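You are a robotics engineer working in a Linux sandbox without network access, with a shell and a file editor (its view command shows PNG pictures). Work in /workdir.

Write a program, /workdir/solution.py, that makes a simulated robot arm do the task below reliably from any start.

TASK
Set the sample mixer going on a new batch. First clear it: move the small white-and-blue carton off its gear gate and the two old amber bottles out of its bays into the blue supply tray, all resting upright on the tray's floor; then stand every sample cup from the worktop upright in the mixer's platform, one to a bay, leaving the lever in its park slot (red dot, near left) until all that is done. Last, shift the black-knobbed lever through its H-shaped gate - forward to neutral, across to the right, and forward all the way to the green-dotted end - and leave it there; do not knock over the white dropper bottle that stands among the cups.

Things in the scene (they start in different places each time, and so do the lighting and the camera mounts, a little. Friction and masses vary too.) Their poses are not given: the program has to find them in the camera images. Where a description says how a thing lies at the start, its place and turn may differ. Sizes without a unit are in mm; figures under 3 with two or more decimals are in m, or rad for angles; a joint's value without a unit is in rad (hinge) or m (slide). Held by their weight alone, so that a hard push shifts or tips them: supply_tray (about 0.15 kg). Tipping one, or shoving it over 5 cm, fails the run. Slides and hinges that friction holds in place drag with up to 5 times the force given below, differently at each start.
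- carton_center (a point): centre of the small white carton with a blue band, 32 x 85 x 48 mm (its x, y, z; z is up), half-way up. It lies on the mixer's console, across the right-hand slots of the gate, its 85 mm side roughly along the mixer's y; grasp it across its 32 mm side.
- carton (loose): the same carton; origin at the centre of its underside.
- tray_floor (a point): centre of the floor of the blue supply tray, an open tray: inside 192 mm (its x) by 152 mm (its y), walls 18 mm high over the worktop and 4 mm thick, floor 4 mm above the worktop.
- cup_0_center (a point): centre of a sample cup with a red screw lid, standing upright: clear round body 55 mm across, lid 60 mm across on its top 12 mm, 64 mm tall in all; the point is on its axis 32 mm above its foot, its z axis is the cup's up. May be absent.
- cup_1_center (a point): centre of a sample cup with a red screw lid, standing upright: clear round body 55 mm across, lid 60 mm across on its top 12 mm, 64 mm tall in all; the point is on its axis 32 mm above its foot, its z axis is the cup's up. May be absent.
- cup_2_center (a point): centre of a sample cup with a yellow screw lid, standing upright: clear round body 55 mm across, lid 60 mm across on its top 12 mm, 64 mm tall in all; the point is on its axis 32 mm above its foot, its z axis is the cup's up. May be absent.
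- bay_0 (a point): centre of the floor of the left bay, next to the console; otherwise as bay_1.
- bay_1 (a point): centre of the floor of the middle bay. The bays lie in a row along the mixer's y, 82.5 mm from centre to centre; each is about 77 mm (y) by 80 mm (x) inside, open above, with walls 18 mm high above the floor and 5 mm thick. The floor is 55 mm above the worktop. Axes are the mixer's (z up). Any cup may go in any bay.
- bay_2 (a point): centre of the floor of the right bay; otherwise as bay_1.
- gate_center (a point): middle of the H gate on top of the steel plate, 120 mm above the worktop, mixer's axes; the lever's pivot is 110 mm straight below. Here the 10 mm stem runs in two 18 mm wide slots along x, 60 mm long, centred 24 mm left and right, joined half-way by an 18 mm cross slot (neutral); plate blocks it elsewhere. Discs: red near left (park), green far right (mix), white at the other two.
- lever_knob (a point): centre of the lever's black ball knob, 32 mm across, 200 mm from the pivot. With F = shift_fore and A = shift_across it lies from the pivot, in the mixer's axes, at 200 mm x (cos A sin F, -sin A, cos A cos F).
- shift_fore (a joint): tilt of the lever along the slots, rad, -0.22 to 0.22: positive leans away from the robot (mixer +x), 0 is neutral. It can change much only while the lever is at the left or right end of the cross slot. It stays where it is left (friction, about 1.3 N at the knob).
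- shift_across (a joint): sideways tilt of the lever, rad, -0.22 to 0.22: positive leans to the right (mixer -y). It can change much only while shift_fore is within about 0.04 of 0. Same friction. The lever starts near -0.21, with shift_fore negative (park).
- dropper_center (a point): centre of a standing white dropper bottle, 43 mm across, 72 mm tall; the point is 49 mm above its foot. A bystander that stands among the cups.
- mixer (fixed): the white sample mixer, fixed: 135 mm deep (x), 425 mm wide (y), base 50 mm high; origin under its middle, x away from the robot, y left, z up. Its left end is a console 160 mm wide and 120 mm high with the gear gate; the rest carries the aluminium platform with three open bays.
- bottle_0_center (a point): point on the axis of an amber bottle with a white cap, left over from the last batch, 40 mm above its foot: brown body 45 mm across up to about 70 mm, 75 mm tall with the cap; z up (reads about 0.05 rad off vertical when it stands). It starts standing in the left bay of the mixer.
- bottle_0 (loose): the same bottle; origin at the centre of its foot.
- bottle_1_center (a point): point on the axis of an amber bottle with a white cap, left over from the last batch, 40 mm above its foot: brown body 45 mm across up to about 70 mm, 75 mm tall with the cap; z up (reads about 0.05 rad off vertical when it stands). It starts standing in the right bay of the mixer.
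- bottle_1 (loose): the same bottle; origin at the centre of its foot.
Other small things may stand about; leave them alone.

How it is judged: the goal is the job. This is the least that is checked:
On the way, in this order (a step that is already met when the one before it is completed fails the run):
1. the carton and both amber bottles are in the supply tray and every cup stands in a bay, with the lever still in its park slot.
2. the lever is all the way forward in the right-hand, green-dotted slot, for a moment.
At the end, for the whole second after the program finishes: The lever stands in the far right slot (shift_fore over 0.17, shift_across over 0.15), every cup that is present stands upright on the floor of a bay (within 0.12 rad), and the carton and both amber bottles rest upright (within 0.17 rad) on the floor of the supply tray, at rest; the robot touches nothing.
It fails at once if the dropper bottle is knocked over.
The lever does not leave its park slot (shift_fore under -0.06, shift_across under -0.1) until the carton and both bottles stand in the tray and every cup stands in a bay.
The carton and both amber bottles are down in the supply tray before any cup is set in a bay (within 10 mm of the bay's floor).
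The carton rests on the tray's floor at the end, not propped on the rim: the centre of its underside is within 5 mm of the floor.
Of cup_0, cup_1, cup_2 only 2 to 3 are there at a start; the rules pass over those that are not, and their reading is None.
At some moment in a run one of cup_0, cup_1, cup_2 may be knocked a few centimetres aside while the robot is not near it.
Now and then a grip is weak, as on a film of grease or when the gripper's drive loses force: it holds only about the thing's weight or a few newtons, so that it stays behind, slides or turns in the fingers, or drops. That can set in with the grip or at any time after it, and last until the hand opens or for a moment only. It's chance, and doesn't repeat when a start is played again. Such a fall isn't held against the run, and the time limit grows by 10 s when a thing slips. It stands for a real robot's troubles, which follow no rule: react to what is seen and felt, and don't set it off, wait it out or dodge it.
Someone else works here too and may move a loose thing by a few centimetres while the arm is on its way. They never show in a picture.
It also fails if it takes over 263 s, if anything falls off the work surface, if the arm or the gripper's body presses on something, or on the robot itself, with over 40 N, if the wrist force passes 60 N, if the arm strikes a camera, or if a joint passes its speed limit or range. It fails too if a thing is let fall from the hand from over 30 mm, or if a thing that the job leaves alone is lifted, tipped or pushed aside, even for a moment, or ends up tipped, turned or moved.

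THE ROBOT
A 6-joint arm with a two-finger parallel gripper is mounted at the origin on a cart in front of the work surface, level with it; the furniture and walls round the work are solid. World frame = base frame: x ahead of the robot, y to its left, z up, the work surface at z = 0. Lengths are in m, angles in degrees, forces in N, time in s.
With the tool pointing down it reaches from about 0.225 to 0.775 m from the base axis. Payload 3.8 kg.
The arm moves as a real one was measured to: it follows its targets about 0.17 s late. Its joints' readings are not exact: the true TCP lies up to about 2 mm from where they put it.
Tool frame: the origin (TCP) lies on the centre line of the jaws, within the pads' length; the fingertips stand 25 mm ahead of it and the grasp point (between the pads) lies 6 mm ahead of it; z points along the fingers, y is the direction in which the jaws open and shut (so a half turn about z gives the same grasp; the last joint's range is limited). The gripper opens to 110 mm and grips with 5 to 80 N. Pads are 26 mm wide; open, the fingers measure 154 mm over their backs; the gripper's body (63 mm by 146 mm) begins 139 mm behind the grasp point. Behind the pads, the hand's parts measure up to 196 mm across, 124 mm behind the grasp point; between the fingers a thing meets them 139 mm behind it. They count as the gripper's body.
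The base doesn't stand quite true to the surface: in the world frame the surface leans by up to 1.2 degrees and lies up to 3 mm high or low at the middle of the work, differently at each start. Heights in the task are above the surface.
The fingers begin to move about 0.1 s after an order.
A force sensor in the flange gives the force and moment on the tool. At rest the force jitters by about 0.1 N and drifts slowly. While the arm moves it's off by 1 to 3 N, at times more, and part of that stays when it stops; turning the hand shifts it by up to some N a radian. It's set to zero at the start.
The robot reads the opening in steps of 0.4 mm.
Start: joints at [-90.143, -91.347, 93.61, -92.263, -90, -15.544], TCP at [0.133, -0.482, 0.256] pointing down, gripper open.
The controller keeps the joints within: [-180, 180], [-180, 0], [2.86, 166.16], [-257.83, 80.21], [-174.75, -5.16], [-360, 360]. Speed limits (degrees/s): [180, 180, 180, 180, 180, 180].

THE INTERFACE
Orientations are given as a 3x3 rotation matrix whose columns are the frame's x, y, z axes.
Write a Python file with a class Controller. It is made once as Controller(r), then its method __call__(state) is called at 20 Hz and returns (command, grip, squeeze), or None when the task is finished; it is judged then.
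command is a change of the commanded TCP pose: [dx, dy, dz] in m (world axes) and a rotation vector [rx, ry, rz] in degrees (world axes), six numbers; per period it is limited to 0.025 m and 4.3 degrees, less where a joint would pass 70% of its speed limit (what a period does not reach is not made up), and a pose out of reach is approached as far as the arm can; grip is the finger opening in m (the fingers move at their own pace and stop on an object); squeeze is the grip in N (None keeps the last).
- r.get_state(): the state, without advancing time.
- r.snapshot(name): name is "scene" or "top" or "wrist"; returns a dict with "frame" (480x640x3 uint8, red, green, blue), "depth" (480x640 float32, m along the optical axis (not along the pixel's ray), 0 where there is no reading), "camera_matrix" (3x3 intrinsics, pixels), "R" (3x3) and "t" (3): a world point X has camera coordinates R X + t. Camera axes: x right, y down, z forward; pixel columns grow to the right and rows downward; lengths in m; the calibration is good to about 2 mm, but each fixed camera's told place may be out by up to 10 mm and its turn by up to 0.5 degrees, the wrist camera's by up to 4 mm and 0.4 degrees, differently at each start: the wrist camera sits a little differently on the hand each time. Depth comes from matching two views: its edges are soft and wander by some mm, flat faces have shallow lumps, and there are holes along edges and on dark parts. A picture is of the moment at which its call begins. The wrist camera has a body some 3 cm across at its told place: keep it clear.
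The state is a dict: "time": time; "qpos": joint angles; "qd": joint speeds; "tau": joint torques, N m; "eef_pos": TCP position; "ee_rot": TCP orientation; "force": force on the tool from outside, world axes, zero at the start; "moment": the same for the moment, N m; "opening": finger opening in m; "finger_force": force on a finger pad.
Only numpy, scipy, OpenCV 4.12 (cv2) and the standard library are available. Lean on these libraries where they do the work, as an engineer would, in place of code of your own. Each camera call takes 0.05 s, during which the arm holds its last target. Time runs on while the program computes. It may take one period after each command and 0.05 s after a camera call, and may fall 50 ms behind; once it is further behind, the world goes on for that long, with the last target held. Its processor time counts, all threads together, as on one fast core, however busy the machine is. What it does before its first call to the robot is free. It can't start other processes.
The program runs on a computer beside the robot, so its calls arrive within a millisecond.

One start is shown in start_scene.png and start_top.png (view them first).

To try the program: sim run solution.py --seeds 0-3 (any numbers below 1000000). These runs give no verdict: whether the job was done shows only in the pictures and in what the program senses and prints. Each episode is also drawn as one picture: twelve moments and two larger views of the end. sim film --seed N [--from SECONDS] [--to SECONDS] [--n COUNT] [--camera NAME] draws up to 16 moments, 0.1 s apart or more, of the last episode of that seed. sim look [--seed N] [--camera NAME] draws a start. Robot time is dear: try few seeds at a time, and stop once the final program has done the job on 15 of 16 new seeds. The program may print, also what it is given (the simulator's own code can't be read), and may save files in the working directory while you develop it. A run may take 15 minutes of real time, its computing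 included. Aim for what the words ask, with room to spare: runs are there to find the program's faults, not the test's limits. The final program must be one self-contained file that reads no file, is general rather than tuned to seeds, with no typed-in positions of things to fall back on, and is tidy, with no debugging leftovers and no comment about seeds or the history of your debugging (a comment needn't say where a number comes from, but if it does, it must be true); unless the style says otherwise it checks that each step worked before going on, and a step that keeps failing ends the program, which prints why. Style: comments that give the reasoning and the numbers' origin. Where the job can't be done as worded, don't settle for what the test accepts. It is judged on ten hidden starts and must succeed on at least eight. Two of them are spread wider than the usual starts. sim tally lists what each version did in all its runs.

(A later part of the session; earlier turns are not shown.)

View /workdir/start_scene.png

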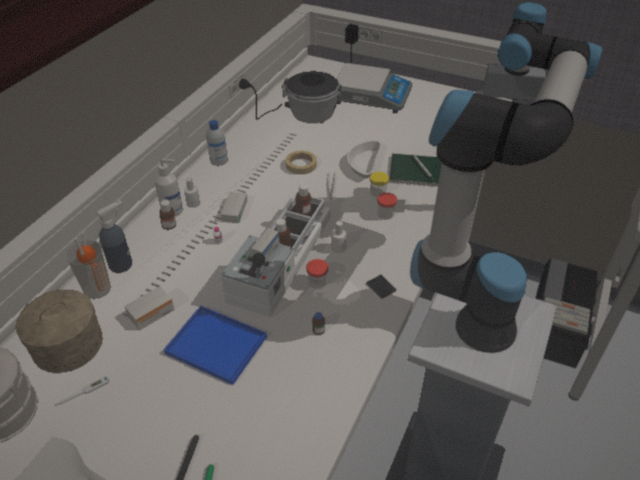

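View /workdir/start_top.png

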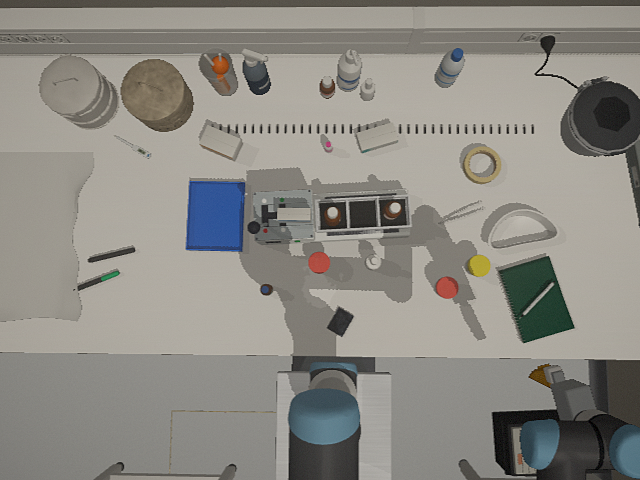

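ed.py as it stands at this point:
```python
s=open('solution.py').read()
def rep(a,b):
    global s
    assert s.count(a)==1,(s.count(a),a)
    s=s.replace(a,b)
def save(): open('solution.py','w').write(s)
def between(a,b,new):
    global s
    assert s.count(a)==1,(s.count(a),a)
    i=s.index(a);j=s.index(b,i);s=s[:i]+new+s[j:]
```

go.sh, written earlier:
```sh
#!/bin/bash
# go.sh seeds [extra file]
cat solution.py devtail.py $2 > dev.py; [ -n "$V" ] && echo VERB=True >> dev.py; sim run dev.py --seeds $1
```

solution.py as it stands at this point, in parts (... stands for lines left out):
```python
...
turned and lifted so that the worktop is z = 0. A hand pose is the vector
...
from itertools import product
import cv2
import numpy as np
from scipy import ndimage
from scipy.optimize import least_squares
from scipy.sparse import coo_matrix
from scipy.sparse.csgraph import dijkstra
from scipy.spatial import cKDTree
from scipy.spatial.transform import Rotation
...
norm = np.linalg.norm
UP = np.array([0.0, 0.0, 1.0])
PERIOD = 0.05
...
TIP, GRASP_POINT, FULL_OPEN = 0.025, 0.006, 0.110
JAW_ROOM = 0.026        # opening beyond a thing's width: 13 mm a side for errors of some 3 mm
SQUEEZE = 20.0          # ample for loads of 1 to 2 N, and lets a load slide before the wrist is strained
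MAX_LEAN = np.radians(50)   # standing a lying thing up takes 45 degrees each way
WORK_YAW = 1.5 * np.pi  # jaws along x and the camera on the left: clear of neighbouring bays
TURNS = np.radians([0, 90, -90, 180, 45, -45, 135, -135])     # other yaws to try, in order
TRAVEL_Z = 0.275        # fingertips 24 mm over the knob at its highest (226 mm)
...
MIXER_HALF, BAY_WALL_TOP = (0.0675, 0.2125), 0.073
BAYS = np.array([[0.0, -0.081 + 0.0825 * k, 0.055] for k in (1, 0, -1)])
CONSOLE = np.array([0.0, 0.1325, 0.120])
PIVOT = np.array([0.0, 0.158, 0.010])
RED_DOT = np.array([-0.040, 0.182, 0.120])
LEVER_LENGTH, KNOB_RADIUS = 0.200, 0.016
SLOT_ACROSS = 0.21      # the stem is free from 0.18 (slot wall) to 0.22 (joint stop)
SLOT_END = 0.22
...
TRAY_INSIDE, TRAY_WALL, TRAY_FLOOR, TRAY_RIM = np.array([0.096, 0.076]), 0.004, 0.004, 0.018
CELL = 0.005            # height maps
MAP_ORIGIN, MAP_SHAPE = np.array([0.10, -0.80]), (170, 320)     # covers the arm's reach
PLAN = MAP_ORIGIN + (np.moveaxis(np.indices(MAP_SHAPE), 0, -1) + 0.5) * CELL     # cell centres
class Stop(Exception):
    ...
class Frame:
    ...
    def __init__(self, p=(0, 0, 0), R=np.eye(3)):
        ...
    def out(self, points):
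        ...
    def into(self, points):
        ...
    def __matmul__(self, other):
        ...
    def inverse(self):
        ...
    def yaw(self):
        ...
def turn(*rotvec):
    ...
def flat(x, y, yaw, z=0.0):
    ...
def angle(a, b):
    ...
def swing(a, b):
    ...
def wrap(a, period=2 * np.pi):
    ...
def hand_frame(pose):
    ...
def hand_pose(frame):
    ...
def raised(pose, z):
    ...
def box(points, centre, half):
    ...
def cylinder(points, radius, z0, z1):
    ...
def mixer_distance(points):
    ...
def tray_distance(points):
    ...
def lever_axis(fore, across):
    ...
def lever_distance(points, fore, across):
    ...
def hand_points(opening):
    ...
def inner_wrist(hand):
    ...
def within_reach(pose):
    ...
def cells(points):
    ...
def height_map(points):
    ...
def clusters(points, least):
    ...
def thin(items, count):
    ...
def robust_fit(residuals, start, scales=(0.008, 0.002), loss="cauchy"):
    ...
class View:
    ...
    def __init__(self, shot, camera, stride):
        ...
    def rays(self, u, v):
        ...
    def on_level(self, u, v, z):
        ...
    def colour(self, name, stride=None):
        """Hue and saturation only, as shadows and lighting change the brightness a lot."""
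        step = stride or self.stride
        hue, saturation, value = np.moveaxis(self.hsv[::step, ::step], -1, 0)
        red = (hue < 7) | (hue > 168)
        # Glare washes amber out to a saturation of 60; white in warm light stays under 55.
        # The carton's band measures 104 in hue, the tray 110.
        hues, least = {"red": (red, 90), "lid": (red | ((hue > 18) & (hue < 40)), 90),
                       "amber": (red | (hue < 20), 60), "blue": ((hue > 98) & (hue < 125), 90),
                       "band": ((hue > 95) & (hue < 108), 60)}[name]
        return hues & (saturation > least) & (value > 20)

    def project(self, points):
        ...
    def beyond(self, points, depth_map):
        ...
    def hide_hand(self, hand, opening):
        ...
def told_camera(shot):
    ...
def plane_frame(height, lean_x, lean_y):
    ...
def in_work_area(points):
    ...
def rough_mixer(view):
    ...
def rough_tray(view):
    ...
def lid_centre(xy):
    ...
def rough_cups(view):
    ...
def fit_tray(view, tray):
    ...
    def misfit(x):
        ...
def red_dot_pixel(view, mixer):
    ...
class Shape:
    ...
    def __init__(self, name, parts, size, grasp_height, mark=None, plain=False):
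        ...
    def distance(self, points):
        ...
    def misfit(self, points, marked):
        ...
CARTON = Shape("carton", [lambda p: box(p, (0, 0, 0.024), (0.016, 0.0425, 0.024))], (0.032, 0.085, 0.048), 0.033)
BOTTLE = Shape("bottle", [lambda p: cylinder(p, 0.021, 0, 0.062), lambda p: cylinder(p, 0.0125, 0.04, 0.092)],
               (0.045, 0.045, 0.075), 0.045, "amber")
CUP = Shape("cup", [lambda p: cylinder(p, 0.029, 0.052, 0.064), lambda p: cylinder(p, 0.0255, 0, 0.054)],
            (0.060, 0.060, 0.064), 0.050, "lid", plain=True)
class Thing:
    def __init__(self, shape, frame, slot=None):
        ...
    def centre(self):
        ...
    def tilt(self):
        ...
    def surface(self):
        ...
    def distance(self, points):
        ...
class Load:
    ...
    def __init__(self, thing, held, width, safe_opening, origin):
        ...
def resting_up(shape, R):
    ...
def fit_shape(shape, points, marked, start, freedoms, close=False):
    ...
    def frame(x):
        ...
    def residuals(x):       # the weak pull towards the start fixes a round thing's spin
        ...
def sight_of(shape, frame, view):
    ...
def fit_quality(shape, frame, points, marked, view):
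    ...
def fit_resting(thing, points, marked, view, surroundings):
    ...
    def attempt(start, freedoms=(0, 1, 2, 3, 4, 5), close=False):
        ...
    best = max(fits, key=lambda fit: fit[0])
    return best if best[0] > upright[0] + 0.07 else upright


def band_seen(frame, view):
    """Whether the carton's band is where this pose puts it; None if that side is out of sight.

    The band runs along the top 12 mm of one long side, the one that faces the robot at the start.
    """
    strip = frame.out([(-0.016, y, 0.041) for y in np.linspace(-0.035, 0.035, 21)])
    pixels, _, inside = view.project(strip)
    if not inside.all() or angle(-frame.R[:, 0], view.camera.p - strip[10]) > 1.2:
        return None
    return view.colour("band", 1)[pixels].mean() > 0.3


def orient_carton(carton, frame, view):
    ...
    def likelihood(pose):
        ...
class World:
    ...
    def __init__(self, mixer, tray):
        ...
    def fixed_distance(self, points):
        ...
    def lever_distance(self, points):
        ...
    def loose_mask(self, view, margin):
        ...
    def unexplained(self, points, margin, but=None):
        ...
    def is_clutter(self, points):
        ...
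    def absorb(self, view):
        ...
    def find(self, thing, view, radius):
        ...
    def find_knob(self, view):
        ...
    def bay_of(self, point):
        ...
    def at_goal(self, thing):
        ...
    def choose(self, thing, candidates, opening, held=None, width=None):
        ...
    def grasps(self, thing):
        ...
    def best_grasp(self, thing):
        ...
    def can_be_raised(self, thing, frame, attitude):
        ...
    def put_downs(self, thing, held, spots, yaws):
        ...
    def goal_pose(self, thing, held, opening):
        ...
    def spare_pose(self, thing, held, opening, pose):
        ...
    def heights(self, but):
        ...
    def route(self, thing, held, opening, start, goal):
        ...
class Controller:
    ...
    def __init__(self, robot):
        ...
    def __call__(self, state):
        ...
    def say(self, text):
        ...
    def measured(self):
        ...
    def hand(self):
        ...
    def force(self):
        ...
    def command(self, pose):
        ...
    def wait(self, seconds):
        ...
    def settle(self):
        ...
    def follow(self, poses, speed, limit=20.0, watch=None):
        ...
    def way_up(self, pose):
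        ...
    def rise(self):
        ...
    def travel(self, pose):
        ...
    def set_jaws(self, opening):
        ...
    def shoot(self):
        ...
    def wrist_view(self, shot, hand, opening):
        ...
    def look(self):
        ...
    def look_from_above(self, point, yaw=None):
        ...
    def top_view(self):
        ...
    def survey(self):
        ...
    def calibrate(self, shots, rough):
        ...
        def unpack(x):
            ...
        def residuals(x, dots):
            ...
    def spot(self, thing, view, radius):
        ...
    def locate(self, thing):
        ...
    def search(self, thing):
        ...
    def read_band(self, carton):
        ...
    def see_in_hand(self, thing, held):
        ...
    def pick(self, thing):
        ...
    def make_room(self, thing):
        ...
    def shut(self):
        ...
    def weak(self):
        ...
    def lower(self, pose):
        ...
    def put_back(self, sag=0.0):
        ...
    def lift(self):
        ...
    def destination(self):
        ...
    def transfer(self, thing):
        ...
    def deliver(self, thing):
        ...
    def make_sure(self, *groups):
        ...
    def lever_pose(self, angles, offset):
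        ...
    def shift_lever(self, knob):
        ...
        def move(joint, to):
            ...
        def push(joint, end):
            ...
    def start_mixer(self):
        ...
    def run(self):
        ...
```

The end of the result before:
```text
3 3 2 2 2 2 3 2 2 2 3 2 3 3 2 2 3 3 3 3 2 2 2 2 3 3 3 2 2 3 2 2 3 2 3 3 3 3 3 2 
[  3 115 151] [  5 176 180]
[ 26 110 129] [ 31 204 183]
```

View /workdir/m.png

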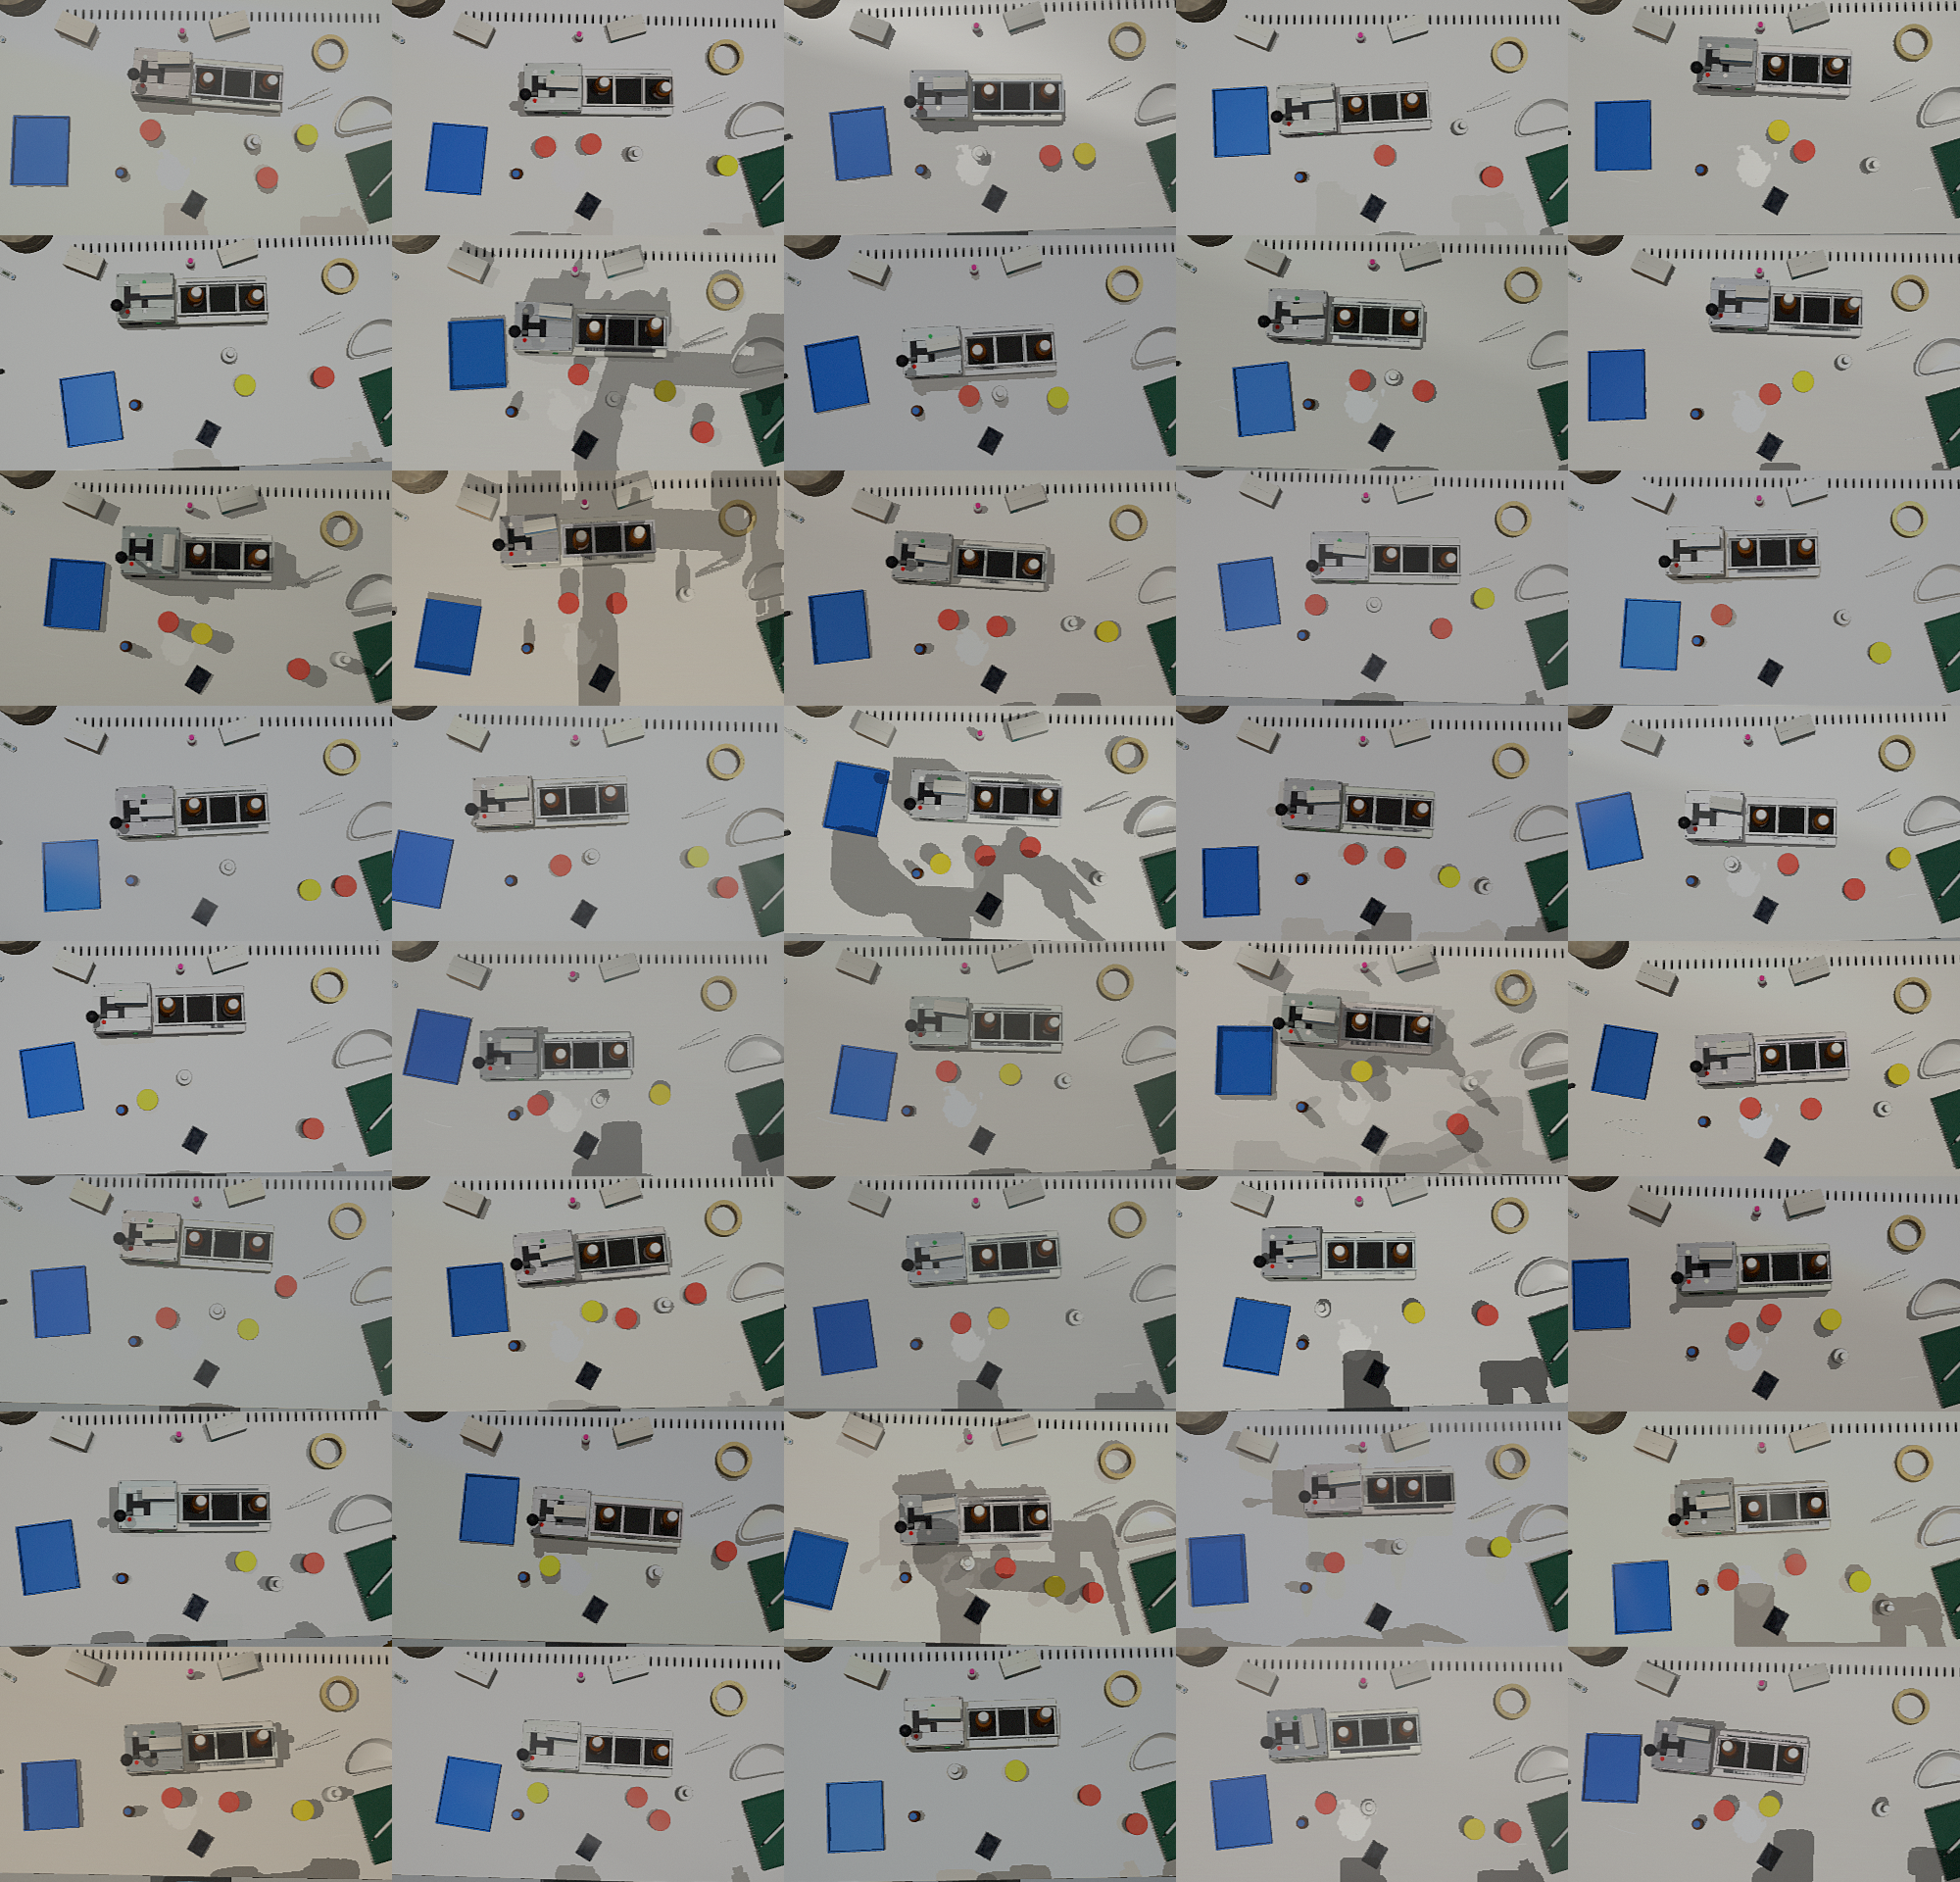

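```bash
cd /workdir; python3 - <<'E'
from ed import *
rep('''{"red": (red, 90), "lid": (red | ((hue > 18) & (hue < 40)), 90),''','''{"red": (red, 75), "lid": (red | ((hue > 18) & (hue < 40)), 75),''')
rep("        # Glare washes amber out to a saturation of 60; white in warm light stays under 55.\n","        # Glare washes lids out to a saturation of 110, amber to 60; white in warm light stays under 55.\n")
rep("The band runs along the top 12 mm of one long side, the one that faces the robot at the start.","The band runs along the top of one long side only, taken as the carton's -x.")
save()
E
rm -f data/r_*; ./go.sh 100,110,116,123,133,138 2>&1 | cut -c1-200 | grep -v "  at \["
```

```text
seed 100: ran (125.17 s, 3.02 s of it while the program computed)
  peaks (forces smoothed over 0.04 s; joint_speed as a share of its limit): {'wrist_N': 11.67, 'joint_speed': 0.36}; upsets: ['cup_2 knocked at 7.6 s']
  printed:
    mixer [ 0.6416 -0.0579  0.    ] -0.075 cam [-0.0024 -0.0003  0.1001] [-0.0015 -0.0006  0.0122] [True, True, True]
     21.3 s  carton in place
     34.3 s    inhand [-0.0027 -0.      0.0507] -> [-0.0029 -0.      0.0542] [ 0.043   0.     -0.9991] op 0.0412 ff 20.0
     38.6 s  bottle in place
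     57.1 s  bottle in place
     72.8 s  cup in place
     85.8 s  cup in place
     99.5 s  cup in place
    106.5 s  lever at fore -0.144, across -0.213
       lever force range [5.7054 3.2891 2.7625]
    119.1 s  lever at fore 0.216, across 0.217
    123.4 s  done
    gaps {'fixed': (6, 91.3), 'others': (28, 64.5), 'lever': (18, 90.7)}
    saved 24467176_3101
seed 110: ran (122.88 s, 3.28 s of it while the program computed)
  peaks (forces smoothed over 0.04 s; joint_speed as a share of its limit): {'wrist_N': 12.27, 'joint_speed': 0.36}; upsets: ['cup_1 knocked at 45.7 s']
  printed:
    mixer [ 0.6423 -0.0105  0.    ] -0.0 cam [-0.0013  0.0001  0.0998] [0.0003 0.002  0.0149] [True, True, True]
     22.7 s  carton in place
     38.2 s  bottle in place
     45.1 s    inhand [0.    0.    0.051] -> [-0.0033  0.      0.0514] [ 0.0603 -0.     -0.9982] op 0.0416 ff 20.0
     54.8 s  bottle in place
     71.2 s  cup in place
     84.5 s  cup in place
     97.8 s  cup in place
    103.9 s  lever at fore -0.199, across -0.209
       lever force range [6.0613 5.9195 4.959 ]
    117.3 s  lever at fore 0.218, across 0.201
    121.1 s  done
    gaps {'fixed': (7, 28.5), 'others': (50, 7.0), 'lever': (22, 31.9)}
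    saved 24466974_3103
seed 116: ran (126.57 s, 3.37 s of it while the program computed)
  peaks (forces smoothed over 0.04 s; joint_speed as a share of its limit): {'wrist_N': 11.94, 'joint_speed': 0.37}; upsets: ['cup_1 knocked at 44.2 s']
  printed:
    mixer [0.6035 0.0768 0.    ] 0.075 cam [ 0.0043 -0.0022  0.0997] [-0.0005  0.0035  0.0067] [False, True, True]
     22.3 s  carton in place
     38.4 s  bottle in place
     55.7 s  bottle in place
     72.1 s  cup in place
     87.2 s  cup in place
    100.0 s  cup in place
    106.2 s  lever at fore -0.164, across -0.210
       lever force range [4.4226 7.0404 5.1781]
    120.7 s  lever at fore 0.222, across 0.214
    124.8 s  done
    gaps {'fixed': (8, 28.1), 'others': (23, 92.3), 'lever': (21, 31.6)}
    saved 24466798_3104
seed 123: ran (108.47 s, 3.32 s of it while the program computed)
  peaks (forces smoothed over 0.04 s; joint_speed as a share of its limit): {'wrist_N': 10.71, 'joint_speed': 0.37}; upsets: ['supply_tray was moved 18 mm at 12.0 s', 'cup_2 knocked at 51.9 s']
  printed:
    mixer [0.614  0.0316 0.    ] -0.046 cam [ 0.0001 -0.      0.0999] [-0.     0.001  0.015] [True, False, True]
        fit bottle 370 q0.84 [ 0.6134 -0.1315  0.0551] tilt 0.10
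     21.3 s  carton in place
     36.5 s  bottle in place
     53.0 s  bottle in place
     69.1 s  cup in place
     83.9 s  cup in place
     89.5 s  lever at fore -0.178, across -0.222
       lever force range [3.6835 3.9173 4.7927]
    103.0 s  lever at fore 0.222, across 0.211
    106.7 s  done
    gaps {'fixed': (7, 26.9), 'others': (29, 60.6), 'lever': (20, 47.4)}
    saved 24466848_3106
seed 133: ran (115.86 s, 3.01 s of it while the program computed)
  peaks (forces smoothed over 0.04 s; joint_speed as a share of its limit): {'wrist_N': 10.78, 'joint_speed': 0.36}; upsets: ['supply_tray was moved 21 mm at 15.7 s']
  printed:
    mixer [ 0.6541 -0.0291  0.    ] 0.013 cam [0.0039 0.     0.0996] [0.0005 0.0049 0.0118] [True, True, True]
     22.9 s  carton in place
     39.5 s  bottle in place
     56.7 s  bottle in place
     72.9 s  cup in place
     86.7 s  cup in place
     93.5 s  lever at fore -0.203, across -0.216
       lever force range [8.1755 8.4011 7.0341]
    109.7 s  lever at fore 0.223, across 0.208
    114.1 s  done
    gaps {'fixed': (7, 29.1), 'others': (50, 8.6), 'lever': (15, 32.7)}
    saved 24591382_3137
seed 138: ran (123.42 s, 3.02 s of it while the program computed)
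  peaks (forces smoothed over 0.04 s; joint_speed as a share of its limit): {'wrist_N': 14.67, 'joint_speed': 0.36}; upsets: ['cup_2 knocked at 45.1 s']
  printed:
    mixer [0.634  0.0675 0.    ] 0.07 cam [ 0.0022 -0.0057  0.0998] [0.0063 0.0009 0.0129] [True, True, True]
     22.5 s  carton in place
     37.7 s  bottle in place
     44.6 s    inhand [-0.     0.     0.051] -> [-0.0031  0.      0.0506] [ 0.0517 -0.     -0.9987] op 0.0420 ff 20.0
     54.1 s  bottle in place
     68.0 s  cup in place
     82.9 s  cup in place
     98.1 s  cup in place
    104.2 s  lever at fore -0.185, across -0.214
       lever force range [3.8012 5.1088 2.7461]
    117.8 s  lever at fore 0.226, across 0.210
    121.6 s  done
    gaps {'fixed': (8, 28.2), 'others': (40, 85.0), 'lever': (23, 16.9)}
    saved 24598895_3145
seed 100 drawn, picture: /workdir/pics/film_44_100.png
seed 110 drawn, picture: /workdir/pics/film_44_110.png
seed 116 drawn, picture: /workdir/pics/film_44_116.png
seed 123 drawn, picture: /workdir/pics/film_44_123.png
seed 133 drawn, picture: /workdir/pics/film_44_133.png
seed 138 drawn, picture: /workdir/pics/film_44_138.png
6 run
```

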